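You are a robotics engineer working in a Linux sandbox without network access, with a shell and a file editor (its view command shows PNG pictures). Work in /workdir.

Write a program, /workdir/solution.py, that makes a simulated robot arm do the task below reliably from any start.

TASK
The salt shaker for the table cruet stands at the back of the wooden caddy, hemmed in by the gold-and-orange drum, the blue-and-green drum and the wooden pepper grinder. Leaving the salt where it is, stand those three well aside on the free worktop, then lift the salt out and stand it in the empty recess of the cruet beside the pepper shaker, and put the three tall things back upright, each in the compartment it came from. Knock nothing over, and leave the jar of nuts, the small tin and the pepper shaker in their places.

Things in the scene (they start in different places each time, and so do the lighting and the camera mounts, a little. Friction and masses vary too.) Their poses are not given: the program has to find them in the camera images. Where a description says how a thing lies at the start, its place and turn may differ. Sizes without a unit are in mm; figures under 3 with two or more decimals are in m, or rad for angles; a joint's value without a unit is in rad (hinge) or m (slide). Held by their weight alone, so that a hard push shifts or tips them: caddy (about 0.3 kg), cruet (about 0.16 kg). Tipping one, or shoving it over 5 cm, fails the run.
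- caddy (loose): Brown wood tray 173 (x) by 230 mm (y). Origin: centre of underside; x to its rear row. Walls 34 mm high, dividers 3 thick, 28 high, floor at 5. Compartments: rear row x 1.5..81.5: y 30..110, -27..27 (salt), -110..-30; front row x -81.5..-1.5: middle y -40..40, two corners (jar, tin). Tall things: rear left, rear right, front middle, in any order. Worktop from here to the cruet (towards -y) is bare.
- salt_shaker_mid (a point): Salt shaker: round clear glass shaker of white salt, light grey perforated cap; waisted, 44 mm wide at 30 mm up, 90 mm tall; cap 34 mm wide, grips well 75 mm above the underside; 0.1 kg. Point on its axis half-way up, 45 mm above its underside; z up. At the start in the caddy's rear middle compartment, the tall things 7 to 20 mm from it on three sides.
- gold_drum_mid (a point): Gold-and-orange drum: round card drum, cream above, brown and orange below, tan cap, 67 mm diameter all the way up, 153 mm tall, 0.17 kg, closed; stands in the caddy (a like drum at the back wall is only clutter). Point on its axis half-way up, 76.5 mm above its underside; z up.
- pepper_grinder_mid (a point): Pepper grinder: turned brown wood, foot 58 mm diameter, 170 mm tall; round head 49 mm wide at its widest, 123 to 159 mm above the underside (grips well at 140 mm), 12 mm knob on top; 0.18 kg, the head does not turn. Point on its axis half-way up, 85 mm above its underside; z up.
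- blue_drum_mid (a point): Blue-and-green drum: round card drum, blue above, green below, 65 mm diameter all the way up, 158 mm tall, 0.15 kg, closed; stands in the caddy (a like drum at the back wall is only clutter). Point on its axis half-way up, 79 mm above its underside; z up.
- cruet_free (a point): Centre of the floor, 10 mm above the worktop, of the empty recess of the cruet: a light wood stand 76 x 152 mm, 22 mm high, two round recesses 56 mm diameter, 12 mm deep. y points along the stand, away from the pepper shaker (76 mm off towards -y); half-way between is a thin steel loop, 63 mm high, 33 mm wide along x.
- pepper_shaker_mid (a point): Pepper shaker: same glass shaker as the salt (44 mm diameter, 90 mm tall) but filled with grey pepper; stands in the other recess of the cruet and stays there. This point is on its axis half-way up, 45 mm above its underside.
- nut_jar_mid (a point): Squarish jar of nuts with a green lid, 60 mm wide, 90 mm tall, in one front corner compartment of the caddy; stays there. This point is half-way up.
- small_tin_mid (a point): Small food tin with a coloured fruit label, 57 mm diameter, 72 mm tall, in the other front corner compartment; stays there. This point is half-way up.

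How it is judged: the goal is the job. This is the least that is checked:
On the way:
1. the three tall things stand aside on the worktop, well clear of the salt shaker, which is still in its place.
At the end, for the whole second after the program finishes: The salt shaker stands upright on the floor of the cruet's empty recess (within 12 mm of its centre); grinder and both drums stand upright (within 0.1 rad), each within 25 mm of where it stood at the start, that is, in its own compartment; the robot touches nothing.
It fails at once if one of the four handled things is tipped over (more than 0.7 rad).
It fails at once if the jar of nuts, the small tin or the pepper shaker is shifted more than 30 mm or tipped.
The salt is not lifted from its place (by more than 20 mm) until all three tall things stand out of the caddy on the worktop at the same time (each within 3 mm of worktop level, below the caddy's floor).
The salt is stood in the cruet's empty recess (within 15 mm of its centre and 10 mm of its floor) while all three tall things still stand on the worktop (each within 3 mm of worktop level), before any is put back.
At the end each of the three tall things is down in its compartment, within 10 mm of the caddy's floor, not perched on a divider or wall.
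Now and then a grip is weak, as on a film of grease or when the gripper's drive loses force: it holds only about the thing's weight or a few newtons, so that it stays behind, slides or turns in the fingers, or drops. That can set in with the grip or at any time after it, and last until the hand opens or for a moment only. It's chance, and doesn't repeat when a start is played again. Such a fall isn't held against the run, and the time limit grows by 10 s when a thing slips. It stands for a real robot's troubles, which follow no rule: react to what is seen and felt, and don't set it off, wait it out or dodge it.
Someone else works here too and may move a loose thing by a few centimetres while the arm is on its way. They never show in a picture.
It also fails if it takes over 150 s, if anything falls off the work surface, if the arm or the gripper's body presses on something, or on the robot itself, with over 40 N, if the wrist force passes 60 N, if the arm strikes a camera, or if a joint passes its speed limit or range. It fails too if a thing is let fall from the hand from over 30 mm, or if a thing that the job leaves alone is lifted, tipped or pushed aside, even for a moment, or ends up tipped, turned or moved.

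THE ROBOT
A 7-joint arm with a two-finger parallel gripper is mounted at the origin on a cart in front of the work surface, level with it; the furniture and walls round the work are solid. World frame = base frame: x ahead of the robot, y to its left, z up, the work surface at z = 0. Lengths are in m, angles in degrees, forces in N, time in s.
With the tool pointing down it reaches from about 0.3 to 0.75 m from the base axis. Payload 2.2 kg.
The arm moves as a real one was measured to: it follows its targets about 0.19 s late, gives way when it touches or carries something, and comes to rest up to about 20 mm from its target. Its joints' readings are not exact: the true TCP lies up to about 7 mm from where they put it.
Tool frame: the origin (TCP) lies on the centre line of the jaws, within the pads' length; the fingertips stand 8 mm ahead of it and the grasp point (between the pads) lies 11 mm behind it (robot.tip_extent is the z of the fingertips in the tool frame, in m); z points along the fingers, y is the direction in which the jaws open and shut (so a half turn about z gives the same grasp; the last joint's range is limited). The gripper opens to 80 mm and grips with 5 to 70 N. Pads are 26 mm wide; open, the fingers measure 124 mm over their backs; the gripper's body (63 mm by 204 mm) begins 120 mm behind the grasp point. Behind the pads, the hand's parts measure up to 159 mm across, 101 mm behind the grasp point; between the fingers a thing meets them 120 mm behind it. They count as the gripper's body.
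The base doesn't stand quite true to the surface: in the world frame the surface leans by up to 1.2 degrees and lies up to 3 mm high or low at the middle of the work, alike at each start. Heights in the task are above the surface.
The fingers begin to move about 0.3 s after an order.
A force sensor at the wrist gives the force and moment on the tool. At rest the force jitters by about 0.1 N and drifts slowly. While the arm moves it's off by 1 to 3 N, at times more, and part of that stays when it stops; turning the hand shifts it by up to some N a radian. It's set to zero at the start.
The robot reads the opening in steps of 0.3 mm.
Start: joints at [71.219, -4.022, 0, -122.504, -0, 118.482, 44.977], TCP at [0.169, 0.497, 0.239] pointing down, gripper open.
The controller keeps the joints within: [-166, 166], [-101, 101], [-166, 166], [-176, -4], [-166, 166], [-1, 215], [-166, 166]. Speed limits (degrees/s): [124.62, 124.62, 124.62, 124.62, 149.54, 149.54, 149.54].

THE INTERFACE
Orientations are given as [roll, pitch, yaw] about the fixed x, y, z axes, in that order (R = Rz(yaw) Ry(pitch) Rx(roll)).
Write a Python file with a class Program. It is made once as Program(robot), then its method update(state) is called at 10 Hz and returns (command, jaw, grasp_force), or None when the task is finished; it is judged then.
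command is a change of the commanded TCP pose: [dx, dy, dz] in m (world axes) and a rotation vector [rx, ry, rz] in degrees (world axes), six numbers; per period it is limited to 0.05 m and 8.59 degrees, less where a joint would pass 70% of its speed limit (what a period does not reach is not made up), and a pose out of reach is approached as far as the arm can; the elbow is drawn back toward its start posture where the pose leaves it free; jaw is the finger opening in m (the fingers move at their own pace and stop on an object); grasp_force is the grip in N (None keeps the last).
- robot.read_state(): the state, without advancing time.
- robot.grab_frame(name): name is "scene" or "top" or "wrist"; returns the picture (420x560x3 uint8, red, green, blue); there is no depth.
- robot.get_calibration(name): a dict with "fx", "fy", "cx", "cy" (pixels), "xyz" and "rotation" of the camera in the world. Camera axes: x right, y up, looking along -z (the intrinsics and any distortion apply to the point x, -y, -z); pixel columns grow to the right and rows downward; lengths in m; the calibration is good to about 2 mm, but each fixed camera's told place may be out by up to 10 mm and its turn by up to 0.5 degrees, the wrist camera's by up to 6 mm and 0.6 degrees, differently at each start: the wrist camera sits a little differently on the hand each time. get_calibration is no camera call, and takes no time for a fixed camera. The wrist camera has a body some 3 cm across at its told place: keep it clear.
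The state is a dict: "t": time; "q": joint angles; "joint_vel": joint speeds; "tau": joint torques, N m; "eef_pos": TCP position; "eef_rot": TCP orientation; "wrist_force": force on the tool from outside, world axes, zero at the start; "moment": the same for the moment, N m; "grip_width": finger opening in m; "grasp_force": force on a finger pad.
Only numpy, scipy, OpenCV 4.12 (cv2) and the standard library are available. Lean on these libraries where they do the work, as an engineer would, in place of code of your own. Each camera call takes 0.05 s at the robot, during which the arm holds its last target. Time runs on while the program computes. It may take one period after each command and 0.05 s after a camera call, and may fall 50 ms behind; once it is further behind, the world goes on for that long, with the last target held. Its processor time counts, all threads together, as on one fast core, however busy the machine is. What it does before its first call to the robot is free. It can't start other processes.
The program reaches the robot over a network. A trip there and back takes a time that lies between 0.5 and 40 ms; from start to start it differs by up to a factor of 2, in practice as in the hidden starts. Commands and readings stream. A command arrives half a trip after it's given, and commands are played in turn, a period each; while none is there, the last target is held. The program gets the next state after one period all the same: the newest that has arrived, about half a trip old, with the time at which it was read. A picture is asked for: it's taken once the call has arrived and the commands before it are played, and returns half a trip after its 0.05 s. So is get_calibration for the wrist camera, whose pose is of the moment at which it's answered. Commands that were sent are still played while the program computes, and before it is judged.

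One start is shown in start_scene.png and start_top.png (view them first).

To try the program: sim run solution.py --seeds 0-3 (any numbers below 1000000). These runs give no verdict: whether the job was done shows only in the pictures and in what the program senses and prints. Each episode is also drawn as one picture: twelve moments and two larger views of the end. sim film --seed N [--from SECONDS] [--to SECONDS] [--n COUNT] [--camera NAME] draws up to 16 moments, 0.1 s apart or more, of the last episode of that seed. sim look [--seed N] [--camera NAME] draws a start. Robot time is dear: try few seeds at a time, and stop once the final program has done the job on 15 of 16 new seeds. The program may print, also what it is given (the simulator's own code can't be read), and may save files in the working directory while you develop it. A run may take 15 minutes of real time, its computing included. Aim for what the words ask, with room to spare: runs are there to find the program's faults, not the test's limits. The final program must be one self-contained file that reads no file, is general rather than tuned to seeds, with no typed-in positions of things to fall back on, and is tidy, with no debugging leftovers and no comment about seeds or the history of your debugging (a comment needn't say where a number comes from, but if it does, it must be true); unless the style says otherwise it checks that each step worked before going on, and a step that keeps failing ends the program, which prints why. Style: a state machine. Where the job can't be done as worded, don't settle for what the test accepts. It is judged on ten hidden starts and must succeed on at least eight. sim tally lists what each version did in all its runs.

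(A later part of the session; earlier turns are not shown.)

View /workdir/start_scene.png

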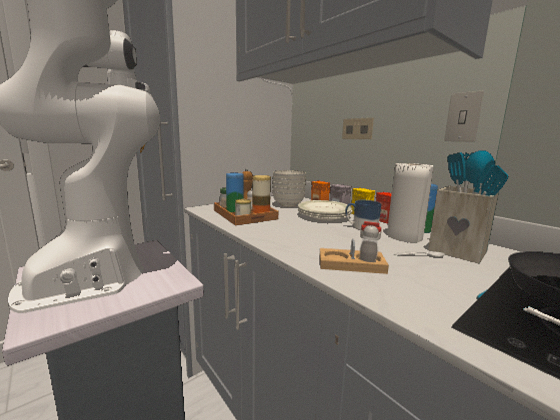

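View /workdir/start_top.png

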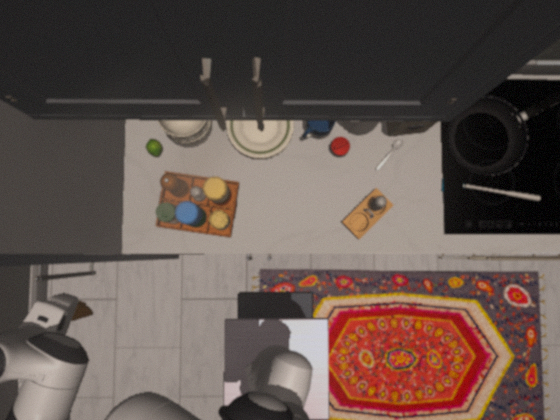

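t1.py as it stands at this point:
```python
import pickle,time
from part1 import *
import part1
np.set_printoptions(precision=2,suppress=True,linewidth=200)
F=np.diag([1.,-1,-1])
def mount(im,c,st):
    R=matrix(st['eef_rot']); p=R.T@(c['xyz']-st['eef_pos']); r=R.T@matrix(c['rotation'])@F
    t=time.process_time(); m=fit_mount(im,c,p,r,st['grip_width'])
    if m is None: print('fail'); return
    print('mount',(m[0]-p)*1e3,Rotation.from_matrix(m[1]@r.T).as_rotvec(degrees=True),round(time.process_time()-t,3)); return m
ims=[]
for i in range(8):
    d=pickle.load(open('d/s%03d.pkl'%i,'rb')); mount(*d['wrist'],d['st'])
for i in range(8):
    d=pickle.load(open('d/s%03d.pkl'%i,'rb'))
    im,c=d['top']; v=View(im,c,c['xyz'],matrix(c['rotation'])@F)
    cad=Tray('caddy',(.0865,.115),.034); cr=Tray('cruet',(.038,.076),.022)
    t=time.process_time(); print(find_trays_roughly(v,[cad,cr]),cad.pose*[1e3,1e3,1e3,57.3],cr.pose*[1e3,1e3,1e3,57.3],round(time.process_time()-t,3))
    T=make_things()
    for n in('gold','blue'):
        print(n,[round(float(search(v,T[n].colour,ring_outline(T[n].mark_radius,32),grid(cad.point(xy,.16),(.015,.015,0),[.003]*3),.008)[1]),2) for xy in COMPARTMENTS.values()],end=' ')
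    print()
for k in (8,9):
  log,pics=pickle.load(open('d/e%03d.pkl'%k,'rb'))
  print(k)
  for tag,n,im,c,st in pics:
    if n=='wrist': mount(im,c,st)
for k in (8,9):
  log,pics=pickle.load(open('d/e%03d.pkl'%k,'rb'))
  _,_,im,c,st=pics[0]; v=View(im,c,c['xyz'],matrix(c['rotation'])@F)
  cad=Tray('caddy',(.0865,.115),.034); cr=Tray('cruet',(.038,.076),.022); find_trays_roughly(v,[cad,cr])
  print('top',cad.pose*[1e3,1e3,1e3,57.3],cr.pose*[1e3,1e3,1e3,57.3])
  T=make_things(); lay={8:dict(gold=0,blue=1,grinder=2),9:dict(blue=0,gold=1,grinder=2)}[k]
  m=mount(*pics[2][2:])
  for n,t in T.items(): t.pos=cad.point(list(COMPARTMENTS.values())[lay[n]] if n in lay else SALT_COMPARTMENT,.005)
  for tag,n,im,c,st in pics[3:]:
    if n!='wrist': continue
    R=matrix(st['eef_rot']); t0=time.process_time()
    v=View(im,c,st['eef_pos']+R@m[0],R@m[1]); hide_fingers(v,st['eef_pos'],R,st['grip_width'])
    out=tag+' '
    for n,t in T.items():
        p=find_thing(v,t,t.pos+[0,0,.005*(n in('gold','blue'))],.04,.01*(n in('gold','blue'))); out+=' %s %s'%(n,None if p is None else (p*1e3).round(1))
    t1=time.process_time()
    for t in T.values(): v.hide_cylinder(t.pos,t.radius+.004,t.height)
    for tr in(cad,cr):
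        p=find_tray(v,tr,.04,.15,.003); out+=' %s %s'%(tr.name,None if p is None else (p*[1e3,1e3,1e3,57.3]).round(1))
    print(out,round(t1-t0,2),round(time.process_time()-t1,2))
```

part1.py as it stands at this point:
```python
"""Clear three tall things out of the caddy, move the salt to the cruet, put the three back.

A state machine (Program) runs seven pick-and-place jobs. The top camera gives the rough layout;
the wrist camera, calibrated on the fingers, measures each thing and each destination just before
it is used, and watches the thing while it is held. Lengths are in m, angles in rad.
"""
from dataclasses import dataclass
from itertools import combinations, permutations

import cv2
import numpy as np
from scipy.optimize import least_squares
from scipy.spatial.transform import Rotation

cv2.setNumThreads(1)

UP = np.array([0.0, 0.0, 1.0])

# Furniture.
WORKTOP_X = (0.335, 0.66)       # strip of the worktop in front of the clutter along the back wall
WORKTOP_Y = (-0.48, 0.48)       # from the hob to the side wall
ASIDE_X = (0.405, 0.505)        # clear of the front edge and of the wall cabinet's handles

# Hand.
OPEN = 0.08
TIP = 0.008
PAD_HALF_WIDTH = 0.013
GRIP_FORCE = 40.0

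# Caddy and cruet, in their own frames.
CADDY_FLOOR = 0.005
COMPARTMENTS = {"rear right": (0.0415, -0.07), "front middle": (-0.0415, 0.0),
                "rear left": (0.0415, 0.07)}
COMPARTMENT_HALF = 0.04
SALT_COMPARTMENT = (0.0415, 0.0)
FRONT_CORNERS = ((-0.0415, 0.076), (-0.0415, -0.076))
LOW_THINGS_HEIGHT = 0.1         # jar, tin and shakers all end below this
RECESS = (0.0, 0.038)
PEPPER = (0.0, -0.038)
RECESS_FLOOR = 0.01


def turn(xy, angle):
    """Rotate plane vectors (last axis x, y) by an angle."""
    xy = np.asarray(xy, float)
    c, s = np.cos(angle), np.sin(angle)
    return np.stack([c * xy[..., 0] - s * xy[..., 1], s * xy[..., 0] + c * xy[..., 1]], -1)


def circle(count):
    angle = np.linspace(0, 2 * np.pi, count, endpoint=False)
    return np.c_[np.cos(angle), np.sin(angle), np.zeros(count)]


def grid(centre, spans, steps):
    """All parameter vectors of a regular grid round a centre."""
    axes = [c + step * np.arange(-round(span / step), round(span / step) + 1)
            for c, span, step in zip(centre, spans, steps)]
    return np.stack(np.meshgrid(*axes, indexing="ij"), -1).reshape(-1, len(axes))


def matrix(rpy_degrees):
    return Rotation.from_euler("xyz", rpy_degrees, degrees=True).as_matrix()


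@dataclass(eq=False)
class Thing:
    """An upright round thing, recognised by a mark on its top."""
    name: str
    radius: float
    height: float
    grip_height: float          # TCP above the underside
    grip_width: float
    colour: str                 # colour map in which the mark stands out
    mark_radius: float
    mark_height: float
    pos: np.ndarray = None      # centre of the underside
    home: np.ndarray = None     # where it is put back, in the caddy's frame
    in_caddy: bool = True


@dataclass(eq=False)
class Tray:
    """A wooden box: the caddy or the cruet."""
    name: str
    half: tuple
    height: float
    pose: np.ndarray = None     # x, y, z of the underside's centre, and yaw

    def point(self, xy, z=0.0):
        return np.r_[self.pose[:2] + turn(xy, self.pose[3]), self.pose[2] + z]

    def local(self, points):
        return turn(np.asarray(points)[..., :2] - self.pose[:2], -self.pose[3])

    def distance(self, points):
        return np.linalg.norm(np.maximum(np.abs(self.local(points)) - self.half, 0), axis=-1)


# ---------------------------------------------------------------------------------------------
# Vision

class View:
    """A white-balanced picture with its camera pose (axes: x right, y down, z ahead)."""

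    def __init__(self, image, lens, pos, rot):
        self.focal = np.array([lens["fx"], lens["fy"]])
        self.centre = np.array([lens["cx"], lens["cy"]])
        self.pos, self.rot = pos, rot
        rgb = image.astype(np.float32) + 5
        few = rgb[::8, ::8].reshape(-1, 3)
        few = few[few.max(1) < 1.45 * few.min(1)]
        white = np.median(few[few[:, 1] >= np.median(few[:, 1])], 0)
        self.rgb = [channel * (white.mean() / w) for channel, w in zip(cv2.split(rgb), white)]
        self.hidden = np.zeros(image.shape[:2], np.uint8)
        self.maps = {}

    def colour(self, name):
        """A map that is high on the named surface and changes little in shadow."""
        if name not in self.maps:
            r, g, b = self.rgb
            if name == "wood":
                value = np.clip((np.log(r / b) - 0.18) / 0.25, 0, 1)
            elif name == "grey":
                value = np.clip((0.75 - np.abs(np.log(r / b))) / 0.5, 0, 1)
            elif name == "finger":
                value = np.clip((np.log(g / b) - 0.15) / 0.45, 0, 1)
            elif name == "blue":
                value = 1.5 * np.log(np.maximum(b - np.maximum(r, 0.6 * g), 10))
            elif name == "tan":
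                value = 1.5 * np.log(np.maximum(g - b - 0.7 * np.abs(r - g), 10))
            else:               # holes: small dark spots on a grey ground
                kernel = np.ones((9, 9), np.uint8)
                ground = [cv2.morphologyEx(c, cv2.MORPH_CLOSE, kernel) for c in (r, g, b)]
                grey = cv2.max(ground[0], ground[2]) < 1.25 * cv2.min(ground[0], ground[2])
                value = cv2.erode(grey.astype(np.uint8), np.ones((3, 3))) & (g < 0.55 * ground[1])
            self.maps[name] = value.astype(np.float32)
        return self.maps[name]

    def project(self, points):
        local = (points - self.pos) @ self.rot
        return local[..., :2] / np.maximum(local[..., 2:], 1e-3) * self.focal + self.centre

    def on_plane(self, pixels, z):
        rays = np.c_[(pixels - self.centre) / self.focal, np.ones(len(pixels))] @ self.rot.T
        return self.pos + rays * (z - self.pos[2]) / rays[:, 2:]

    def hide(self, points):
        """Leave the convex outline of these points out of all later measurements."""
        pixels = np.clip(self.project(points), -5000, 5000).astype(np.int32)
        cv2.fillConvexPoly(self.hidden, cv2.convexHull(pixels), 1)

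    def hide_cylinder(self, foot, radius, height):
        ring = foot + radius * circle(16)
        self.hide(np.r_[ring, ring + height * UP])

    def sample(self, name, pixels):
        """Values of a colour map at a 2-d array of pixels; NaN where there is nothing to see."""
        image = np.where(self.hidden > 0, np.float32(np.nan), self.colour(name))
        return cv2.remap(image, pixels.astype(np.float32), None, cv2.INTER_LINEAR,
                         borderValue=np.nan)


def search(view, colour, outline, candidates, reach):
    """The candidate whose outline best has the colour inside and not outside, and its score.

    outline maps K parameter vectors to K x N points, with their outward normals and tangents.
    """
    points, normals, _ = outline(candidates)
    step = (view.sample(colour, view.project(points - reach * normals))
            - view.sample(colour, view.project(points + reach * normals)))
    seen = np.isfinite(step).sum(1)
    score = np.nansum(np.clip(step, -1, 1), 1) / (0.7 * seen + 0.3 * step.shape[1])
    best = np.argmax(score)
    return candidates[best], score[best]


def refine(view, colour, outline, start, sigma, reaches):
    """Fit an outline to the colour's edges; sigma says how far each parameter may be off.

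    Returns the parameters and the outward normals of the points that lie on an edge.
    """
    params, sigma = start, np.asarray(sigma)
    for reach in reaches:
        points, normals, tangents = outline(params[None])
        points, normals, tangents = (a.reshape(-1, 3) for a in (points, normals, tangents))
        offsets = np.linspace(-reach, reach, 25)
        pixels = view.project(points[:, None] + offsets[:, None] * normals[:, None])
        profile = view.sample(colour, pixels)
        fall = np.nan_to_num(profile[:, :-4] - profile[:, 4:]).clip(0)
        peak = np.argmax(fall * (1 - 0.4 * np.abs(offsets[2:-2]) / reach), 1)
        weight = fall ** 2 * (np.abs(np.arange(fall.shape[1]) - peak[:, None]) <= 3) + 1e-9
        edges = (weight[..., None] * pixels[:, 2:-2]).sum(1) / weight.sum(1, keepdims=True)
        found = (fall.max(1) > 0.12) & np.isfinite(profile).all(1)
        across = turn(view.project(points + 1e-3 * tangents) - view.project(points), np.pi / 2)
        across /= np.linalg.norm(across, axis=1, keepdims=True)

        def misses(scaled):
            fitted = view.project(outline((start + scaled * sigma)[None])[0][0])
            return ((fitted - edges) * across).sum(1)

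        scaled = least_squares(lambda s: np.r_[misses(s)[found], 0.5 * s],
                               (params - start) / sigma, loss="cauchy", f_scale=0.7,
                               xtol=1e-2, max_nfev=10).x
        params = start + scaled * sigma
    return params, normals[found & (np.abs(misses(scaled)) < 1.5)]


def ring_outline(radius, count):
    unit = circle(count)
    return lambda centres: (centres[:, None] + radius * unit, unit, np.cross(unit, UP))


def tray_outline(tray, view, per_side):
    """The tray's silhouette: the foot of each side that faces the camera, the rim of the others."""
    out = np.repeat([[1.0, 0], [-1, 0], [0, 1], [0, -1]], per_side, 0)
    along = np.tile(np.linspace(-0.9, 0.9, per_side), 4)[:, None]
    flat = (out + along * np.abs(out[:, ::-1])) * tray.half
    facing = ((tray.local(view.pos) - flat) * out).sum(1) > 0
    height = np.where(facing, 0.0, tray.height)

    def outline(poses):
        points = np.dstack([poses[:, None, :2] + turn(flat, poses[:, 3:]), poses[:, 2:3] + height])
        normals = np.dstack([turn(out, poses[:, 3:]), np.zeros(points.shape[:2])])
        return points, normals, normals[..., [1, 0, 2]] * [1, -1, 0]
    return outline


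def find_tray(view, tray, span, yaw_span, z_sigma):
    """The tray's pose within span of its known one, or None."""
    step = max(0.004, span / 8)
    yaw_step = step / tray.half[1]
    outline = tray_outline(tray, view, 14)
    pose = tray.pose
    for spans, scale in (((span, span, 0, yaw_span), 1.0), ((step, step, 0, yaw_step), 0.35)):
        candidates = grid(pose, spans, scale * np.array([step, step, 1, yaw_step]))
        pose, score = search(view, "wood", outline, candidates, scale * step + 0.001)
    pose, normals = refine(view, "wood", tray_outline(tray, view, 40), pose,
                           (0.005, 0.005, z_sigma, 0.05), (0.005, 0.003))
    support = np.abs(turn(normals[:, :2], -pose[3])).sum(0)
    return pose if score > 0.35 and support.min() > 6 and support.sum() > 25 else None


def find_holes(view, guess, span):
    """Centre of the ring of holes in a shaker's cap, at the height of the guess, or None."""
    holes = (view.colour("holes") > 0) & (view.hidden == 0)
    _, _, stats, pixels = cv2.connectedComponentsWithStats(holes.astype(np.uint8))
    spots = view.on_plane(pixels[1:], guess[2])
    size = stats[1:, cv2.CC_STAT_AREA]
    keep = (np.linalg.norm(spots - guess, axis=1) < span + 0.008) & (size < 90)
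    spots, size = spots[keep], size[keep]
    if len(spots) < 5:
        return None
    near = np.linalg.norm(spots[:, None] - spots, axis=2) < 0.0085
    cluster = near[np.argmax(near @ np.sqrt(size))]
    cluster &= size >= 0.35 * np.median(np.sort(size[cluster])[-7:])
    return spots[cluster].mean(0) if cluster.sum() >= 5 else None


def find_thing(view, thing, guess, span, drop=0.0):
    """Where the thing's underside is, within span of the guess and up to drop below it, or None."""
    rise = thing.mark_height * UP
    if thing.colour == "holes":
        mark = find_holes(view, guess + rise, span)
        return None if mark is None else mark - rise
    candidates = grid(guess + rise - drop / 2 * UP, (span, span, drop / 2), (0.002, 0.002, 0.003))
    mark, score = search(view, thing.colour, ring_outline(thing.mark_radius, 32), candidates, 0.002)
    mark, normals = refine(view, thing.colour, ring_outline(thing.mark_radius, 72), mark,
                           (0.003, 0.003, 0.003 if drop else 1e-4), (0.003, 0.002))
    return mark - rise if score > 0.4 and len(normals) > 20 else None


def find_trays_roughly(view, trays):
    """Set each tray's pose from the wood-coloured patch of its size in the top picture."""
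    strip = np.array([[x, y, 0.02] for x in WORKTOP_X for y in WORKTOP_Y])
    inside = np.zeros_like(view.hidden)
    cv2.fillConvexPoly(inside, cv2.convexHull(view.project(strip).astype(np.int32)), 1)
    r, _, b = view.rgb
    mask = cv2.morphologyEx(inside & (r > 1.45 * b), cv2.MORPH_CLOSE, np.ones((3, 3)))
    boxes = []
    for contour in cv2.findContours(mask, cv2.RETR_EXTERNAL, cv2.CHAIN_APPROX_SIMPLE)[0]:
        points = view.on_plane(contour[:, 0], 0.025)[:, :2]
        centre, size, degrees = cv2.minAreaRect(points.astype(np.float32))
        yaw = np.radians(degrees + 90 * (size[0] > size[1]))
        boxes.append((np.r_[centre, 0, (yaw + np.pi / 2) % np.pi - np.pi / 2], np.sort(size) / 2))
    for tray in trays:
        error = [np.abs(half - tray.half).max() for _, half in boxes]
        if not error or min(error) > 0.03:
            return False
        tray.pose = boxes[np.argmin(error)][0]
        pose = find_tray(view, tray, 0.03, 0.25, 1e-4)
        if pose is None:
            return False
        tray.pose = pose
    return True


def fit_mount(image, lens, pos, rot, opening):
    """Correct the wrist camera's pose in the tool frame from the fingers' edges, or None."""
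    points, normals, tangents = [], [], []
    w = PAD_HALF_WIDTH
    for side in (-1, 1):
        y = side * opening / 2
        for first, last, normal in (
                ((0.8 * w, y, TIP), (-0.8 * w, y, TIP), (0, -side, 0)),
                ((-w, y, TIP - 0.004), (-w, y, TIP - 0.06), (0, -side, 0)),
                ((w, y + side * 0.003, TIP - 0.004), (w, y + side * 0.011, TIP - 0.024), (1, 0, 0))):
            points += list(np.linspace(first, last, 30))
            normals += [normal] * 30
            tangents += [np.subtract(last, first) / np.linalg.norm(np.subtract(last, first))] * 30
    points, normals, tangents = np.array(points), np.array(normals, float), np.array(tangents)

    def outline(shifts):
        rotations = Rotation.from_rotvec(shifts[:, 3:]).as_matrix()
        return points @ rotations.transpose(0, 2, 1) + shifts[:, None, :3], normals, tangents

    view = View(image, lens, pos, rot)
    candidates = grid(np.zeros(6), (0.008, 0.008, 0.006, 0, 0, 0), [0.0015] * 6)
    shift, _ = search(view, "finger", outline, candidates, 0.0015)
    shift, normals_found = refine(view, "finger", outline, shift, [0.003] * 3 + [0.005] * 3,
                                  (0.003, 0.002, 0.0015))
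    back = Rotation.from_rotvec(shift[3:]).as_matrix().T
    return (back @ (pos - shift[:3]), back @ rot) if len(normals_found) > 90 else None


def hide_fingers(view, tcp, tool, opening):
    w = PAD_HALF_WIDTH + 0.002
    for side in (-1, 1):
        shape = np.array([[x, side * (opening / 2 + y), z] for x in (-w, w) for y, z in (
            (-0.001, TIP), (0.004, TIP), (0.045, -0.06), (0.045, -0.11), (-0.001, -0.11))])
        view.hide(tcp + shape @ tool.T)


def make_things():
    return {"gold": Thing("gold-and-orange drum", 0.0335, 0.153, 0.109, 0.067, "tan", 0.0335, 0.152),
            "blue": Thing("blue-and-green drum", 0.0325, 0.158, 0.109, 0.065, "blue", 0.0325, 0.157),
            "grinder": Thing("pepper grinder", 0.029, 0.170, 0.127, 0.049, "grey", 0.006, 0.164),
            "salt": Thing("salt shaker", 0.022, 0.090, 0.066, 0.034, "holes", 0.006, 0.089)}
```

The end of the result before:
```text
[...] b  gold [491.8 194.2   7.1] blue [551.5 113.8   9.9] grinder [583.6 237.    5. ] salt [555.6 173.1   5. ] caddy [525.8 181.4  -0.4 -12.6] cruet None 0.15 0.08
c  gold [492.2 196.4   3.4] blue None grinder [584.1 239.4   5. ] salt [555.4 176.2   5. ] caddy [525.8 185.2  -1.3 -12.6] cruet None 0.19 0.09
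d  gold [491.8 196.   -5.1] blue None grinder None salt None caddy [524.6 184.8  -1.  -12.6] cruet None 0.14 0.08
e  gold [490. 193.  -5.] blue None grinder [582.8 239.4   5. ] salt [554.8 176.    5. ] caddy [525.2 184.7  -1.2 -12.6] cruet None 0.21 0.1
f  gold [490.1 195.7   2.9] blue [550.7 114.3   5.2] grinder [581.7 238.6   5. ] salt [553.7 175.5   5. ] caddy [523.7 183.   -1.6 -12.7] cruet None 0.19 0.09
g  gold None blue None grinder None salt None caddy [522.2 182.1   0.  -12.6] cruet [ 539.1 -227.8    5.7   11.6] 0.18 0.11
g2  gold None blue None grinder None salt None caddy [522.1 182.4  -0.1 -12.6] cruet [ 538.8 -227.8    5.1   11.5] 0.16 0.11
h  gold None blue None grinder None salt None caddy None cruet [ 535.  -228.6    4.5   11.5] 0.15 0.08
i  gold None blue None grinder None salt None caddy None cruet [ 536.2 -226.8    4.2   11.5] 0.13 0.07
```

```bash
cd /workdir; cat > t2.py <<'E'
exec(open('t1.py').read().split('ims=[]')[0])
for k in (8,9):
  log,pics=pickle.load(open('d/e%03d.pkl'%k,'rb'))
  _,_,im,c,st=pics[0]; v=View(im,c,c['xyz'],matrix(c['rotation'])@F)
  cad=Tray('caddy',(.0865,.115),.034); cr=Tray('cruet',(.038,.076),.022); find_trays_roughly(v,[cad,cr])
  T=make_things(); lay={8:dict(gold=0,blue=1,grinder=2),9:dict(blue=0,gold=1,grinder=2)}[k]
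  m=mount(*pics[2][2:])
  for n,t in T.items(): t.pos=cad.point(list(COMPARTMENTS.values())[lay[n]] if n in lay else SALT_COMPARTMENT,.005)
  obs=[]
  for tag,n,im,c,st in pics[3:9]:
    R=matrix(st['eef_rot'])
    v=View(im,c,st['eef_pos']+R@m[0],R@m[1]); hide_fingers(v,st['eef_pos'],R,st['grip_width'])
    for j,n in enumerate(('grinder','salt')):
        t=T[n]; p=find_thing(v,t,t.pos,.04)
        if p is not None: obs.append((j,v.project(p+t.mark_height*UP),st['eef_pos'],R,p+t.mark_height*UP))
    for t in T.values(): v.hide_cylinder(t.pos,t.radius+.004,t.height)
    p=find_tray(v,cad,.04,.15,.003); tr=Tray('',cad.half,.034,p)
    if tag in 'ac' or k==9 and tag=='b':
      for j,xy in enumerate(((-.08,.11),(.08,.11),(.0,-.05))):
        P=tr.point(xy,.034); obs.append((j+2,v.project(P),st['eef_pos'],R,P))
  P0=np.array([[o[4] for o in obs if o[0]==j][0] for j in range(5)])
  tip=np.array([.013,0,.008])
  def res(x):
    Q=Rotation.from_rotvec(np.radians(x[:3])).as_matrix(); mp=tip+Q@(m[0]-tip); mr=Q@m[1]; P=P0+x[3:].reshape(-1,3)*1e-3
    out=[]
    for j,u,p,R,_ in obs:
        v.pos=p+R@mp; v.rot=R@mr; out.append(v.project(P[j])-u)
    return np.r_[np.ravel(out),x[3:]*.02]
  r=least_squares(res,np.zeros(18)); print(r.x[:3],r.x[3:].reshape(-1,3)[:,2],np.std(r.fun),np.std(res(np.zeros(18))))
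im,c,st=pics[3][2:]; R=matrix(st['eef_rot']); v=View(im,c,*m); im=cv2.resize(im,None,fx=4,fy=4,interpolation=0)
for side in(-1,1):
  y=side*st['grip_width']/2; w=.013
  for a,b in (((0.8 * w, y, TIP), (-0.8 * w, y, TIP)),((-w, y, TIP - 0.004), (-w, y, TIP - 0.06)),((w, y + side * 0.003, TIP - 0.004), (w, y + side * 0.011, TIP - 0.024))):
    for u in v.project(np.linspace(a,b,12)): cv2.circle(im,tuple(((u+.5)*4).astype(int).tolist()),1,(0,255,0),-1)
cv2.imwrite('a.png',im[880:,:1700,::-1])
E
python3 t2.py
```

View /workdir/a.png

```text
mount [ 0.01 -0.21  2.54] [-0.2  -0.25  0.32] 0.091
[0.19 0.48 0.24] [ 0.38  0.59 14.89  9.52 11.28] 0.7053599096280663 1.6806079721322973
mount [-1.53  0.64 -4.53] [-0.02 -0.08  0.62] 0.087
[-0.05  0.47  0.12] [ 1.71  1.04 -5.17 -7.54 -5.57] 0.8829009905748624 1.7566342128212817
```

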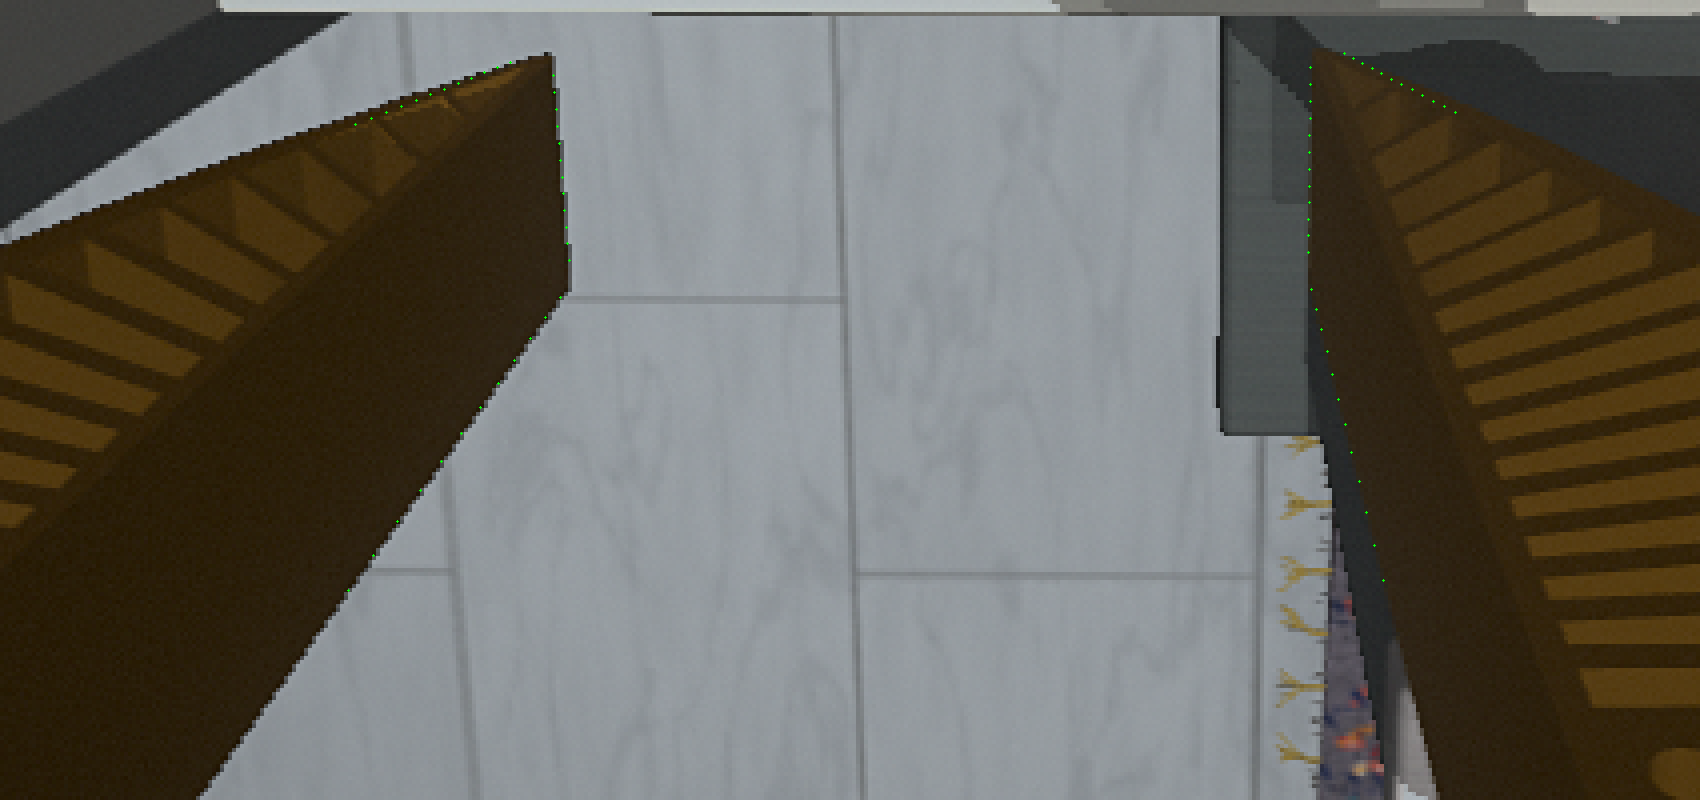

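```bash
cd /workdir; sed -i 's|value = np.clip((np.log(g / b) - 0.15) / 0.45, 0, 1)|value = np.clip((g - b) / 35, 0, 1.2) * (g < 200)|' part1.py
sed -i 's| \* (g < 200)||' part1.py
python3 t1.py | grep -E "mount|fail" | head -30; python3 t2.py
sed -i 's|(w, y + side \* 0.011, TIP - 0.024)|(w, y + side * 0.012, TIP - 0.024)|' part1.py;  python3 t1.py | grep -E "mount|fail" | head -8; python3 t2.py
```

```text
mount [2.5  4.62 1.03] [-0.04 -0.23  0.51] 0.1
mount [ 3.1  -3.18  1.54] [-0.61 -0.11  0.31] 0.073
mount [-0.49 -0.85  2.3 ] [-0.34 -0.07  0.23] 0.077
mount [ 4.97  0.6  -0.52] [ 0.37 -0.53  0.35] 0.076
mount [-4.18 -1.21 -2.2 ] [ 0.12 -0.2  -0.03] 0.082
mount [ 0.48 -1.89  4.5 ] [-0.17 -0.18  0.32] 0.078
mount [-0.97  0.58 -4.3 ] [-0.   -0.24  0.54] 0.079
mount [-0.31  2.79  1.26] [0.15 0.05 0.64] 0.07
mount [-0.49 -0.82  2.31] [-0.34 -0.07  0.23] 0.078
mount [-0.05  0.06  3.1 ] [-0.12 -0.29  0.4 ] 0.087
mount [-0.48 -0.05  2.45] [-0.18 -0.13  0.51] 0.079
mount [ 0.14 -0.61  3.25] [-0.25 -0.34  0.23] 0.115
mount [-0.01  0.14  3.13] [-0.1  -0.31  0.43] 0.097
mount [ 0.32 -0.08  3.23] [-0.13 -0.44  0.37] 0.065
mount [-0.03 -0.22  3.09] [-0.21 -0.34  0.41] 0.087
mount [ 0.28 -0.01  2.86] [-0.11 -0.39  0.33] 0.099
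mount [-15.22   4.62 -16.94] [-0.18  5.12  2.66] 0.094
mount [ 0.48 -0.37  3.04] [-0.19 -0.46  0.32] 0.072
mount [ 0.61 -0.58  2.94] [-0.23 -0.49  0.24] 0.066
mount [-0.99  0.64 -4.31] [ 0.   -0.24  0.56] 0.071
mount [-1.71  1.3  -4.26] [ 0.09 -0.1   0.85] 0.071
mount [-0.86  0.11 -5.01] [-0.14 -0.2   0.51] 0.075
mount [-1.06  0.42 -4.15] [-0.02 -0.29  0.53] 0.075
mount [-1.58  1.17 -4.25] [ 0.06 -0.14  0.8 ] 0.063
mount [-1.32  1.19 -4.55] [ 0.12 -0.22  0.75] 0.074
mount [-1.65 -1.07 -4.79] [-0.24  0.19 -0.1 ] 0.075
mount [-1.19  0.76 -4.25] [ 0.01 -0.27  0.65] 0.075
mount [  1.39   4.86 -18.81] [0.43 0.02 0.83] 0.084
mount [-1.83  1.64 -4.58] [ 0.13 -0.04  1.07] 0.078
mount [-0.42  0.2  -4.19] [-0.12 -0.5   0.57] 0.084
mount [-0.49 -0.82  2.31] [-0.34 -0.07  0.23] 0.092
[0.32 0.28 0.32] [ 0.39  0.61 15.52  9.85 10.51] 0.7095581361904567 1.6130053430205138
mount [-0.99  0.64 -4.31] [ 0.   -0.24  0.56] 0.06
[-0.06  0.61  0.17] [ 1.3   1.01 -4.47 -6.68 -4.86] 0.8654440259505506 1.9196269512668482
mount [2.25 4.54 0.87] [-0.06 -0.13  0.5 ] 0.325
mount [ 2.78 -3.26  1.33] [-0.64  0.01  0.32] 0.15
mount [-0.73 -1.03  2.14] [-0.38  0.04  0.18] 0.099
mount [ 4.78  0.18 -0.66] [ 0.32 -0.4   0.18] 0.087
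mount [-4.41 -1.28 -2.37] [ 0.1  -0.11 -0.04] 0.083
mount [ 0.09 -1.84  4.31] [-0.17 -0.03  0.36] 0.09
mount [-1.39  0.73 -4.49] [ 0.02 -0.11  0.61] 0.086
mount [-0.56  2.71  1.12] [0.14 0.16 0.61] 0.083
mount [-0.73 -1.01  2.15] [-0.39  0.04  0.18] 0.084
[0.36 0.15 0.37] [ 0.41  0.63 16.35 10.75 10.52] 0.7009566285595383 1.5668065912221696
mount [-1.41  0.78 -4.51] [ 0.02 -0.11  0.63] 0.076
[-0.09  0.49  0.11] [ 1.7   1.02 -4.97 -7.32 -5.39] 0.8811306981321331 1.762515881652121
```

```bash
cd /workdir; python3 - <<'E'
s=open('part1.py').read()
s=s.replace("[0.003] * 3 + [0.005] * 3","[0.003] * 3 + [0.002] * 3")
s=s.replace("ASIDE_X = (0.405, 0.505)","ASIDE_X = (0.41, 0.53)  ")
s=s.replace("GRIP_FORCE = 40.0\n","GRIP_FORCE = 40.0\nLEAN = np.radians(10)           # tips the wrist back, away from the wall cabinet\nTRAVEL_Z = 0.205                # TCP height at which the empty hand clears everything\nLAG = 0.23                      # s by which the reading trails the reference\n")
open('part1.py','w').write(s)
E
cat > part2.py <<'E'


# ---------------------------------------------------------------------------------------------
# Motion

class Interrupt(Exception):
    """Breaks off the present state; its argument is the state to go to."""


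def tool_rotation(yaw, lean=LEAN):
    return Rotation.from_euler("xyz", [np.pi, -lean, yaw])


class Arm:
    """Follows a reference (x, y, z, yaw, lean), integrating out the arm's sag and friction."""

    def __init__(self, state):
        self.ref = np.r_[state["eef_pos"], np.radians(state["eef_rot"][2]), 0.0]
        self.sent = self.ref[:3].copy(), tool_rotation(*self.ref[3:])
        self.history = []
        self.bias = np.zeros(6)
        self.touching = False
        self.jaw = OPEN
        self.sense(state)

    def sense(self, state):
        self.time = state["t"]
        self.pos, self.rot = np.array(state["eef_pos"]), matrix(state["eef_rot"])
        self.force, self.width = np.array(state["wrist_force"]), state["grip_width"]
        self.history = self.history[-12:] + [np.r_[self.time, self.ref]]

    def error(self, ref):
        spin = tool_rotation(*ref[3:]) * Rotation.from_matrix(self.rot).inv()
        return np.r_[ref[:3] - self.pos, spin.as_rotvec()]

    def earlier(self, seconds):
        past = np.array(self.history)
        return np.array([np.interp(self.time - seconds, past[:, 0], v) for v in past[:, 1:].T])

    def command(self):
        if not self.touching:
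            error = self.error(self.earlier(LAG))
            # Along the motion the error is mostly lag, so only the part across it is integrated.
            travel = self.earlier(0) - self.earlier(2.2 * LAG)
            error[:3] -= travel[:3] * (travel[:3] @ error[:3]) / (travel[:3] @ travel[:3] + 0.008 ** 2)
            error[3:] /= 1 + (travel[4] / 0.02) ** 2
            error[5] /= 1 + (travel[3] / 0.03) ** 2
            limit = np.repeat([0.025, 0.06], 3)
            self.bias = np.clip(self.bias + 0.33 * np.clip(error, -limit / 4, limit / 4), -limit, limit)
        pos = self.ref[:3] + self.bias[:3]
        rot = Rotation.from_rotvec(self.bias[3:]) * tool_rotation(*self.ref[3:])
        change = np.r_[pos - self.sent[0], (rot * self.sent[1].inv()).as_rotvec(degrees=True)]
        self.sent = pos, rot
        return change

    def move(self, pos, yaw=None, speed=0.3, check=None):
        """Go along a straight line, calling check every period."""
        start, end = self.ref, np.r_[pos, self.ref[3] if yaw is None else yaw, LEAN]
        distance, angle = np.linalg.norm(end[:3] - start[:3]), np.abs(end[3:] - start[3:]).max()
        seconds = max(1.5 * distance / speed, np.sqrt(distance / 0.18), 1.5 * angle / 1.3, 0.1)
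        force = self.force
        for u in np.linspace(0, 1, int(np.ceil(seconds * 10)) + 1)[1:]:
            self.ref = start + (end - start) * u * u * (3 - 2 * u)
            yield
            if np.linalg.norm(self.force - force) > 9:
                raise Interrupt("blocked")
            if check:
                check()

    def rise(self, z, check=None):
        if z > self.ref[2] + 0.001:
            yield from self.move(np.r_[self.ref[:2], z], speed=0.2, check=check)

    def settle(self, tolerance=0.0015, periods=14):
        """Wait until the hand is at rest on its reference."""
        for _ in range(periods):
            before = self.pos
            yield
            error = self.error(self.ref)
            if (np.linalg.norm(error[:3]) < tolerance and np.linalg.norm(error[3:5]) < 6 * tolerance
                    and np.linalg.norm(self.pos - before) < 0.001):
                return

    def stop(self):
        """Drop what is left of a move."""
        self.ref = np.r_[self.pos, self.earlier(LAG)[3:]]
        self.history = []

    def set_jaw(self, opening):
        """Move the fingers and wait until they have stopped."""
        self.jaw = opening
        for period in range(20):
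            before = self.width
            yield
            if period >= 4 and abs(self.width - before) < 0.0005:
                return


# ---------------------------------------------------------------------------------------------
# The task

def segment_distance(point, start, end):
    line = end[:2] - start[:2]
    share = np.clip((point[:2] - start[:2]) @ line / (line @ line + 1e-9), 0, 1)
    return np.linalg.norm(start[:2] + share * line - point[:2])


class Program:
    """Each state is a generator that yields once per period and returns the next state's name."""

    MAX_TRIES = 5

    def __init__(self, robot):
        self.robot = robot
        self.arm = None
        self.things = make_things()
        self.salt = self.things["salt"]
        self.tall = [thing for thing in self.things.values() if thing is not self.salt]
        self.caddy = Tray("caddy", (0.0865, 0.115), 0.034)
        self.cruet = Tray("cruet", (0.038, 0.076), 0.022)
        self.jobs = []              # (thing, "aside" | "cruet" | "home"), the present one first
        self.thing = self.goal = None
        self.hold = None            # the held thing's underside in the tool frame
        self.spot = None
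        self.tries = 0
        self.reason = ""
        self.enter("survey")

    def enter(self, name):
        self.state = name
        if name not in ("done", "failed"):
            self.step = getattr(self, "state_" + name)()

    def update(self, state):
        if self.arm is None:
            self.arm = Arm(state)
        else:
            self.arm.sense(state)
        while self.state not in ("done", "failed"):
            try:
                next(self.step)
                return self.arm.command(), self.arm.jaw, GRIP_FORCE
            except StopIteration as stop:
                self.enter(stop.value)
            except Interrupt as interrupt:
                self.enter(interrupt.args[0])
        print("finished" if self.state == "done" else "gave up: " + self.reason)
        return None

    def retry(self, reason, state):
        """Go to the state for another try, unless this job has failed too often."""
        self.tries += 1
        self.reason = f"{self.thing.name}: {reason}" if self.thing else reason
        print(f"{self.arm.time:.1f} s: {self.reason}")
        return state if self.tries <= self.MAX_TRIES else "give_up"

    # Looking

    def top_view(self):
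        lens = self.robot.get_calibration("top")
        return View(self.robot.grab_frame("top"), lens, np.array(lens["xyz"]),
                    matrix(lens["rotation"]) * [1, -1, -1])

    def wrist_view(self):
        image = self.robot.grab_frame("wrist")
        state = self.robot.read_state()
        tcp, tool = np.array(state["eef_pos"]), matrix(state["eef_rot"])
        view = View(image, self.lens, tcp + tool @ self.mount[0], tool @ self.mount[1])
        hide_fingers(view, tcp, tool, state["grip_width"])
        view.tcp, view.tool = tcp, tool
        return view

    def see_thing(self, view, thing, span=0.06):
        for reach in (0.012, span):
            pos = find_thing(view, thing, thing.pos, reach)
            if pos is not None:
                thing.pos = pos
                return True
        return False

    def see_tray(self, view, tray, z_sigma=1e-4):
        """Update the tray's pose, and take along the things that stand in the caddy."""
        clear = view.hidden.copy()
        for thing in self.things.values():
            held = thing is self.thing and self.hold is not None
            view.hide_cylinder(view.tcp + view.tool @ self.hold if held else thing.pos,
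                               thing.radius + 0.003, thing.height)
        for corner in FRONT_CORNERS:
            view.hide_cylinder(self.caddy.point(corner), 0.03, 0.09)
        view.hide_cylinder(self.cruet.point(PEPPER), 0.025, LOW_THINGS_HEIGHT)
        pose = find_tray(view, tray, 0.064, 0.3, z_sigma)
        view.hidden = clear
        if pose is None:
            return False
        inside = [t for t in self.things.values() if t.in_caddy and tray is self.caddy]
        places = [(tray.local(t.pos), t.pos[2] - tray.pose[2]) for t in inside]
        tray.pose = pose
        for thing, place in zip(inside, places):
            thing.pos = tray.point(*place)
        return True

    def see_held(self, view):
        """Where the thing now sits in the tool frame, or None if it is not between the fingers."""
        guess = view.tcp + view.tool @ self.hold
        pos = find_thing(view, self.thing, guess + 0.006 * UP, 0.008, 0.036)
        return None if pos is None else view.tool.T @ (pos - view.tcp)

    def watch_grip(self):
        if self.arm.width < self.thing.grip_width - 0.012:
            raise Interrupt("lost")
        if self.arm.time > self.next_watch:
            self.next_watch = self.arm.time + 0.3
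            self.see_held(self.wrist_view())

    # Planning

    def others(self):
        return [thing for thing in self.things.values() if thing is not self.thing]

    def choose_spot(self):
        """A place on the bare worktop that leaves room for the tall things still to come."""
        spots = np.array([[x, y] for x in np.linspace(*ASIDE_X, 5)
                          for y in np.arange(self.cruet.pose[1], self.caddy.pose[1], 0.02)])
        radius = max(thing.radius for thing in self.tall)
        gaps = [self.caddy.distance(spots) - radius, self.cruet.distance(spots) - radius,
                np.linalg.norm(spots - self.salt.pos[:2], axis=1) - 0.14]
        gaps += [np.linalg.norm(spots - thing.pos[:2], axis=1) - 2 * radius
                 for thing in self.others() if not thing.in_caddy]
        room = np.min(gaps, 0)
        best = np.argsort(-room)[:45]
        spots, room = spots[best], room[best]
        apart = np.linalg.norm(spots[:, None] - spots, axis=2) - 2 * radius
        count = sum(goal == "aside" for _, goal in self.jobs)
        sets = np.array(list(combinations(range(len(spots)), count)))
        pairs = [apart[sets[:, i], sets[:, j]] for i, j in combinations(range(count), 2)]
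        least = np.min([*room[sets].T, *pairs], 0)
        chosen = spots[sets[np.argmax(np.minimum(least, 0.07) + 0.02 * spots[sets, 1].mean(1))]]
        spot = chosen[np.argmin(chosen[:, 1])]
        return np.r_[spot, self.caddy.pose[2]]

    def destination(self):
        """Where the underside of the thing is to stand."""
        if self.goal == "home":
            return self.caddy.point(self.thing.home, CADDY_FLOOR)
        return self.cruet.point(RECESS, RECESS_FLOOR) if self.goal == "cruet" else self.spot

    def jaw_yaw(self, pos):
        """The hand's yaw that keeps the open fingers clear of what stands near pos."""
        if self.thing is self.salt and self.cruet.distance(pos) < 0.02:
            yaw = self.cruet.pose[3] + np.pi / 2
            return yaw - np.pi if yaw > 2.0 else yaw
        yaws = self.caddy.pose[3] + np.radians([0, 15, -15, 30, -30, 45, -45, 60, -60, 90])
        fingers = pos[:2] + turn([[0, 0.048], [0, -0.048]], yaws[:, None])
        gaps = [np.linalg.norm(fingers - thing.pos[:2], axis=2).min(1) - thing.radius
                for thing in self.others() if thing.height > self.thing.grip_height]
        return yaws[np.argmax(np.minimum(np.min(gaps, 0), 0.03))]

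    def carry_height(self, start, end):
        """Height of the underside that clears everything between two places."""
        tops = [thing.pos[2] + thing.height for thing in self.others() if
                segment_distance(thing.pos, start, end) < thing.radius + self.thing.radius + 0.015]
        return max(tops + [self.caddy.pose[2] + LOW_THINGS_HEIGHT]) + 0.018

    def tcp_for(self, underside, yaw):
        return underside - tool_rotation(yaw).apply(self.hold)

    def underside(self):
        return self.arm.pos + self.arm.rot @ self.hold

    # States

    def state_survey(self):
        """Find the layout from above and calibrate the wrist camera."""
        arm = self.arm
        yield
        image = self.robot.grab_frame("wrist")
        self.lens = self.robot.get_calibration("wrist")
        self.mount = fit_mount(image, self.lens, arm.rot.T @ (self.lens["xyz"] - arm.pos),
                               arm.rot.T @ matrix(self.lens["rotation"]) * [1, -1, -1], arm.width)
        if self.mount is None:
            return self.retry("the fingers are not seen", "survey")
        view = self.top_view()
        if not find_trays_roughly(view, (self.caddy, self.cruet)):
            return self.retry("the caddy or the cruet is not seen", "survey")
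        wood = [np.nanmean(view.sample("wood", view.project(
            self.cruet.point(end, 0.04) + 0.01 * circle(12))[None])) for end in (RECESS, PEPPER)]
        if wood[0] < wood[1]:
            self.cruet.pose[3] -= np.copysign(np.pi, self.cruet.pose[3])

        def likeness(thing, place):
            marks = grid(self.caddy.point(place, thing.mark_height), (0.015, 0.015, 0), [0.003] * 3)
            return search(view, thing.colour, ring_outline(thing.mark_radius, 32), marks, 0.008)[1]

        places = list(COMPARTMENTS.values())
        scores = {thing: [likeness(thing, place) * (thing.mark_radius > 0.02) for place in places]
                  for thing in self.tall}
        self.tall = max(permutations(self.tall),
                        key=lambda order: sum(scores[t][i] for i, t in enumerate(order)))
        for thing, place in zip((*self.tall, self.salt), (*places, SALT_COMPARTMENT)):
            thing.pos, thing.home = self.caddy.point(place, CADDY_FLOOR), np.array(place)
        # Swing in towards the base first, to pass the tall cupboard beside the start pose.
        yield from arm.move([0.29, 0.32, 0.28], 0.4, speed=0.4)
        return "measure"

    def state_measure(self):
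        """Measure the caddy and note where in it each tall thing stands."""
        yield from self.arm.move(self.caddy.point((-0.02, 0), 0.29), self.caddy.pose[3], speed=0.4)
        yield from self.arm.settle(0.004)
        view = self.wrist_view()
        if not (self.see_tray(view, self.caddy) and self.see_tray(view, self.caddy, 0.004)):
            return self.retry("the caddy is not seen", "measure")
        for thing in self.things.values():
            if not self.see_thing(view, thing, 0.025):
                continue
            play = max(COMPARTMENT_HALF - thing.radius - 0.007, 0)
            thing.home += np.clip(self.caddy.local(thing.pos) - thing.home, -play, play)
        self.jobs = ([(thing, "aside") for thing in self.tall] + [(self.salt, "cruet")]
                     + [(thing, "home") for thing in reversed(self.tall)])
        return "next_job"

    def state_next_job(self):
        if not self.jobs:
            yield from self.arm.rise(TRAVEL_Z + 0.03)
            yield from self.arm.settle(0.004)
            return "done"
        self.thing, self.goal = self.jobs[0]
        self.tries = 0
        return "reach"

    def state_reach(self):
        """Bring the open hand over the thing, and correct by sight until it is centred."""
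        arm, thing = self.arm, self.thing
        yield from arm.rise(TRAVEL_Z)
        yield from arm.move(np.r_[thing.pos[:2], TRAVEL_Z], self.jaw_yaw(thing.pos), speed=0.4)
        for _ in range(4):
            yield from arm.settle(0.003)
            view = self.wrist_view()
            if thing.in_caddy:
                self.see_tray(view, self.caddy)
            if not self.see_thing(view, thing):
                return self.retry("not seen where it should be", "search")
            for other in self.others():
                self.see_thing(view, other, 0.02)
            target = np.r_[thing.pos[:2], min(thing.pos[2] + thing.height + 0.035, TRAVEL_Z)]
            far = np.linalg.norm(target[:2] - arm.ref[:2]) > 0.008
            if far:
                target[2] = arm.ref[2]
            again = far or target[2] < arm.ref[2] - 0.03
            yield from arm.move(target, self.jaw_yaw(thing.pos), speed=0.2)
            if not again:
                return "grasp"
        return self.retry("the hand does not get centred", "reach")

    def state_grasp(self):
        arm, thing = self.arm, self.thing
        yield from arm.settle()
        yield from arm.move(thing.pos + thing.grip_height * UP, speed=0.12)
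        yield from arm.settle()
        arm.touching = True
        yield from arm.set_jaw(0.0)
        self.hold = arm.rot.T @ (thing.pos - arm.pos)
        view = self.wrist_view()
        seen = self.see_held(view)
        if abs(arm.width - thing.grip_width) > 0.006 or not self.see_thing(view, thing, 0.014):
            self.hold = None
            yield from arm.set_jaw(OPEN)
            arm.touching = False
            return self.retry("not gripped properly", "reach")
        self.hold = view.tool.T @ (thing.pos - view.tcp)
        self.next_watch = arm.time + 0.3
        return "lift"

    def state_lift(self):
        """Lift straight up, easing towards the middle of the compartment."""
        arm, thing = self.arm, self.thing
        if self.goal == "aside":
            self.spot = self.choose_spot()
        arm.touching = False
        above = thing.pos.copy()
        if thing.in_caddy and thing is not self.salt:
            above += np.clip(self.caddy.point(thing.home, CADDY_FLOOR) - above, -0.003, 0.003)
        above[2] = thing.pos[2] + 0.012
        yield from arm.move(self.tcp_for(above, arm.ref[3]), speed=0.04, check=self.watch_grip)
        above[2] = self.carry_height(above, self.destination())
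        yield from arm.move(self.tcp_for(above, arm.ref[3]), speed=0.15, check=self.watch_grip)
        thing.in_caddy = False
        return "carry"

    def state_carry(self):
        """Carry the thing over its destination, looking again on the way and on arrival."""
        arm = self.arm
        for _ in range(6):
            here, there = self.underside(), self.destination()
            gap = np.linalg.norm(there[:2] - here[:2])
            stage = self.goal != "aside" and gap > 0.12
            yaw = arm.ref[3] if stage else self.jaw_yaw(there)
            if stage:
                there = there + (here - there) * 0.07 / gap
            there = np.r_[there[:2], self.carry_height(here, there)]
            target = self.tcp_for(there, yaw)
            yield from arm.rise(target[2], self.watch_grip)
            yield from arm.move(np.r_[target[:2], arm.ref[2]], yaw, check=self.watch_grip)
            if arm.ref[2] > target[2] + 0.03:
                yield from arm.move(target, speed=0.2, check=self.watch_grip)
            yield from arm.settle(0.006 if stage else 0.003)
            view = self.wrist_view()
            seen = True
            if self.goal != "aside":
                seen = self.see_tray(view, self.caddy if self.goal == "home" else self.cruet)
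            if seen and np.linalg.norm((self.destination() - self.underside())[:2]) < 0.008:
                return "lower"
        return self.retry("its destination is not seen", "carry")

    def state_lower(self):
        """Lower the thing until it is felt to stand."""
        arm = self.arm
        target = self.tcp_for(self.destination(), arm.ref[3])
        yield from arm.move(np.r_[target[:2], arm.ref[2]], check=self.watch_grip)
        yield from arm.settle()
        rest = arm.force[2]
        while arm.force[2] - rest < 3.5 and arm.ref[2] > target[2] - 0.02:
            arm.ref = arm.ref - 0.1 * np.r_[np.interp(arm.ref[2] - target[2], (0.005, 0.03, 0.07),
                                                      (0.02, 0.04, 0.11)) * UP, 0, 0]
            yield
            self.watch_grip()
        arm.touching = True
        arm.ref[2] = arm.pos[2] - 0.001
        height = self.underside()[2] - self.destination()[2]
        print(f"down {height*1e3:.1f} lateral", ((self.underside() - self.destination())[:2]*1e3).round(1))
        if height > 0.012:
            arm.touching = False
            yield from arm.rise(arm.pos[2] + 0.03)
            return self.retry("it met something above its floor", "carry")
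        return "release"

    def state_release(self):
        arm, thing = self.arm, self.thing
        yield
        thing.pos, self.hold = self.underside(), None
        thing.in_caddy = self.goal == "home"
        yield from arm.set_jaw(OPEN)
        arm.touching = False
        yield from arm.rise(max(thing.pos[2] + thing.height + 0.035, 0.16))
        return "verify"

    def state_verify(self):
        """Check that the thing stands where it should."""
        thing = self.thing
        yield from self.arm.settle(0.005)
        view = self.wrist_view()
        if self.goal != "aside":
            self.see_tray(view, self.caddy if self.goal == "home" else self.cruet)
        if not self.see_thing(view, thing):
            return self.retry("not seen after letting go", "search")
        miss = np.linalg.norm((thing.pos - self.destination())[:2])
        print("verify", ((thing.pos - self.destination())*1e3).round(1))
        if miss > {"aside": 0.03, "home": 0.013, "cruet": 0.009}[self.goal]:
            return self.retry("not in its place", "reach")
        self.jobs.pop(0)
        return "next_job"

    def state_blocked(self):
        self.arm.stop()
        yield from self.arm.rise(self.arm.ref[2] + 0.03)
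        return self.retry("the hand ran into something", "reach" if self.hold is None else "carry")

    def state_lost(self):
        self.arm.stop()
        self.hold = None
        yield from self.arm.set_jaw(OPEN)
        return self.retry("it slipped out of the fingers", "search")

    def state_search(self):
        yield from self.arm.rise(0.28)
        yield from self.arm.settle(0.004)
        view = self.wrist_view()
        self.top_view()
        return "reach" if self.see_thing(view, self.thing, 0.1) else "give_up"

    def state_give_up(self):
        yield
        return "failed"
E
cat > tail.py <<'E'


import pickle, os, time
_P = Program
class Rec:
    def __init__(s, r, w): s.r, s.w = r, w
    def grab_frame(s, n):
        im = s.r.grab_frame(n); s.w(('pic', n, im, s.r.read_state())); return im
    def read_state(s): return s.r.read_state()
    def get_calibration(s, n):
        c = s.r.get_calibration(n); s.w(('cal', n, c)); return c
class Program(_P):
    def __init__(s, robot):
        name = '/workdir/logs/%d_%s.pkl' % (time.time() % 1e6, os.urandom(2).hex()); print(name)
        s.f = open(name, 'wb'); s.line = ''
        super().__init__(Rec(robot, s.w))
    def w(s, x): pickle.dump(x, s.f); s.f.flush()
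    def enter(s, name):
        t = s.arm.time if s.arm else 0
        s.w(('state', name, t, s.thing and s.thing.name, s.goal))
        if name in ('next_job', 'done', 'failed'): print(s.line); s.line = ''
        s.line += ' %s@%.1f' % (name, t)
        super().enter(name)
    def wrist_view(s):
        v = super().wrist_view()
        s.w(('view', v.pos, v.rot, v.tcp, v.tool, s.hold, {k: t.pos for k, t in s.things.items()}, s.caddy.pose, s.cruet.pose)); return v
    def see_held(s, v):
        h = super().see_held(v); s.w(('held', h, s.hold)); return h
    def update(s, st):
        r = super().update(st); s.w(('tick', st, s.arm.ref.copy(), s.arm.bias.copy(), s.arm.jaw)); return r
E
mkdir -p logs; cat part1.py part2.py tail.py > dev.py; time sim run dev.py --seeds 3-4
```

```text
seed 3: stopped at 73.34 s: the program stopped with an error, or used up its computing time (73.34 s, 1.22 s of it while the program computed)
  peaks (forces smoothed over 0.04 s; joint_speed as a share of its limit): {'wrist_N': 3.85, 'joint_speed': 0.36}
  printed:
    Traceback (most recent call last):
      File "/workdir/dev.py", line 853, in update
        r = super().update(st); s.w(('tick', st, s.arm.ref.copy(), s.arm.bias.copy(), s.arm.jaw)); return r
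      File "/workdir/dev.py", line 482, in update
        next(self.step)
        ~~~~^^^^^^^^^^^
      File "/workdir/dev.py", line 745, in state_carry
        yield from arm.move(target, speed=0.2, check=self.watch_grip)
      File "/workdir/dev.py", line 409, in move
        check()
        ~~~~~^^
      File "/workdir/dev.py", line 554, in watch_grip
        self.see_held(self.wrist_view())
                      ~~~~~~~~~~~~~~~^^
      File "/workdir/dev.py", line 848, in wrist_view
        v = super().wrist_view()
      File "/workdir/dev.py", line 506, in wrist_view
        image = self.robot.grab_frame("wrist")
      File "/workdir/dev.py", line 831, in grab_frame
        im = s.r.grab_frame(n); s.w(('pic', n, im, s.r.read_state())); return im
                                ~~~^^^^^^^^^^^^^^^^^^^^^^^^^^^^^^^^^^
      File "/workdir/dev.py", line 840, in w
        def w(s, x): pickle.dump(x, s.f); s.f.flush()
                     ~~~~~~~~~~~^^^^^^^^
    OSError: [Errno 27] File too large
    /workdir/logs/222800_ca59.pkl
     survey@0.0 measure@1.7
    down 3.4 lateral [ 0.4 -0. ]
    verify [0.2 0.3 1.6]
     next_job@4.2 reach@4.2 grasp@7.2 lift@9.6 carry@11.6 lower@14.9 release@19.2 verify@20.8
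    down 2.8 lateral [ 2.3 -0.1]
    verify [ 2.1 -1.2  2.8]
     next_job@21.4 reach@21.4 grasp@25.2 lift@27.8 carry@29.8 lower@33.0 release@36.7 verify@38.2
    down 10.6 lateral [1.6 0.3]
    verify [-0.  -0.7 10.5]
     next_job@38.9 reach@38.9 grasp@42.4 lift@46.7 carry@48.6 lower@51.9 release@55.6 verify@57.3
seed 4: stopped at 75.02 s: the program stopped with an error, or used up its computing time (75.02 s, 1.12 s of it while the program computed)
  peaks (forces smoothed over 0.04 s; joint_speed as a share of its limit): {'wrist_N': 3.69, 'joint_speed': 0.56}
  printed:
    Traceback (most recent call last):
      File "/workdir/dev.py", line 853, in update
        r = super().update(st); s.w(('tick', st, s.arm.ref.copy(), s.arm.bias.copy(), s.arm.jaw)); return r
      File "/workdir/dev.py", line 482, in update
        next(self.step)
        ~~~~^^^^^^^^^^^
      File "/workdir/dev.py", line 743, in state_carry
        yield from arm.move(np.r_[target[:2], arm.ref[2]], yaw, check=self.watch_grip)
      File "/workdir/dev.py", line 409, in move
        check()
        ~~~~~^^
      File "/workdir/dev.py", line 554, in watch_grip
        self.see_held(self.wrist_view())
                      ~~~~~~~~~~~~~~~^^
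      File "/workdir/dev.py", line 848, in wrist_view
        v = super().wrist_view()
      File "/workdir/dev.py", line 506, in wrist_view
        image = self.robot.grab_frame("wrist")
      File "/workdir/dev.py", line 831, in grab_frame
        im = s.r.grab_frame(n); s.w(('pic', n, im, s.r.read_state())); return im
                                ~~~^^^^^^^^^^^^^^^^^^^^^^^^^^^^^^^^^^
      File "/workdir/dev.py", line 840, in w
        def w(s, x): pickle.dump(x, s.f); s.f.flush()
                     ~~~~~~~~~~~^^^^^^^^
    OSError: [Errno 27] File too large
    /workdir/logs/222800_0af8.pkl
     survey@0.0 measure@1.7
    down 5.8 lateral [0.3 0.2]
    verify [ 0.7 -0.8  5. ]
     next_job@4.3 reach@4.3 grasp@7.3 lift@11.1 carry@13.1 lower@16.7 release@20.2 verify@21.7
    down 4.1 lateral [ 1.8 -0.1]
    verify [2.5 0.1 2.8]
     next_job@22.4 reach@22.4 grasp@26.2 lift@30.5 carry@32.5 lower@35.4 release@39.7 verify@41.2
    down 8.7 lateral [ 2.5 -0. ]
    verify [3.9 0.8 8.6]
     next_job@41.8 reach@41.8 grasp@45.4 lift@49.1 carry@51.0 lower@53.1 release@57.3 verify@59.0
seed 3 drawn, picture: /workdir/pics/film_12_3.png
seed 4 drawn, picture: /workdir/pics/film_12_4.png
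2 run

real	4m6.309s
user	0m0.036s
sys	0m0.038s
```

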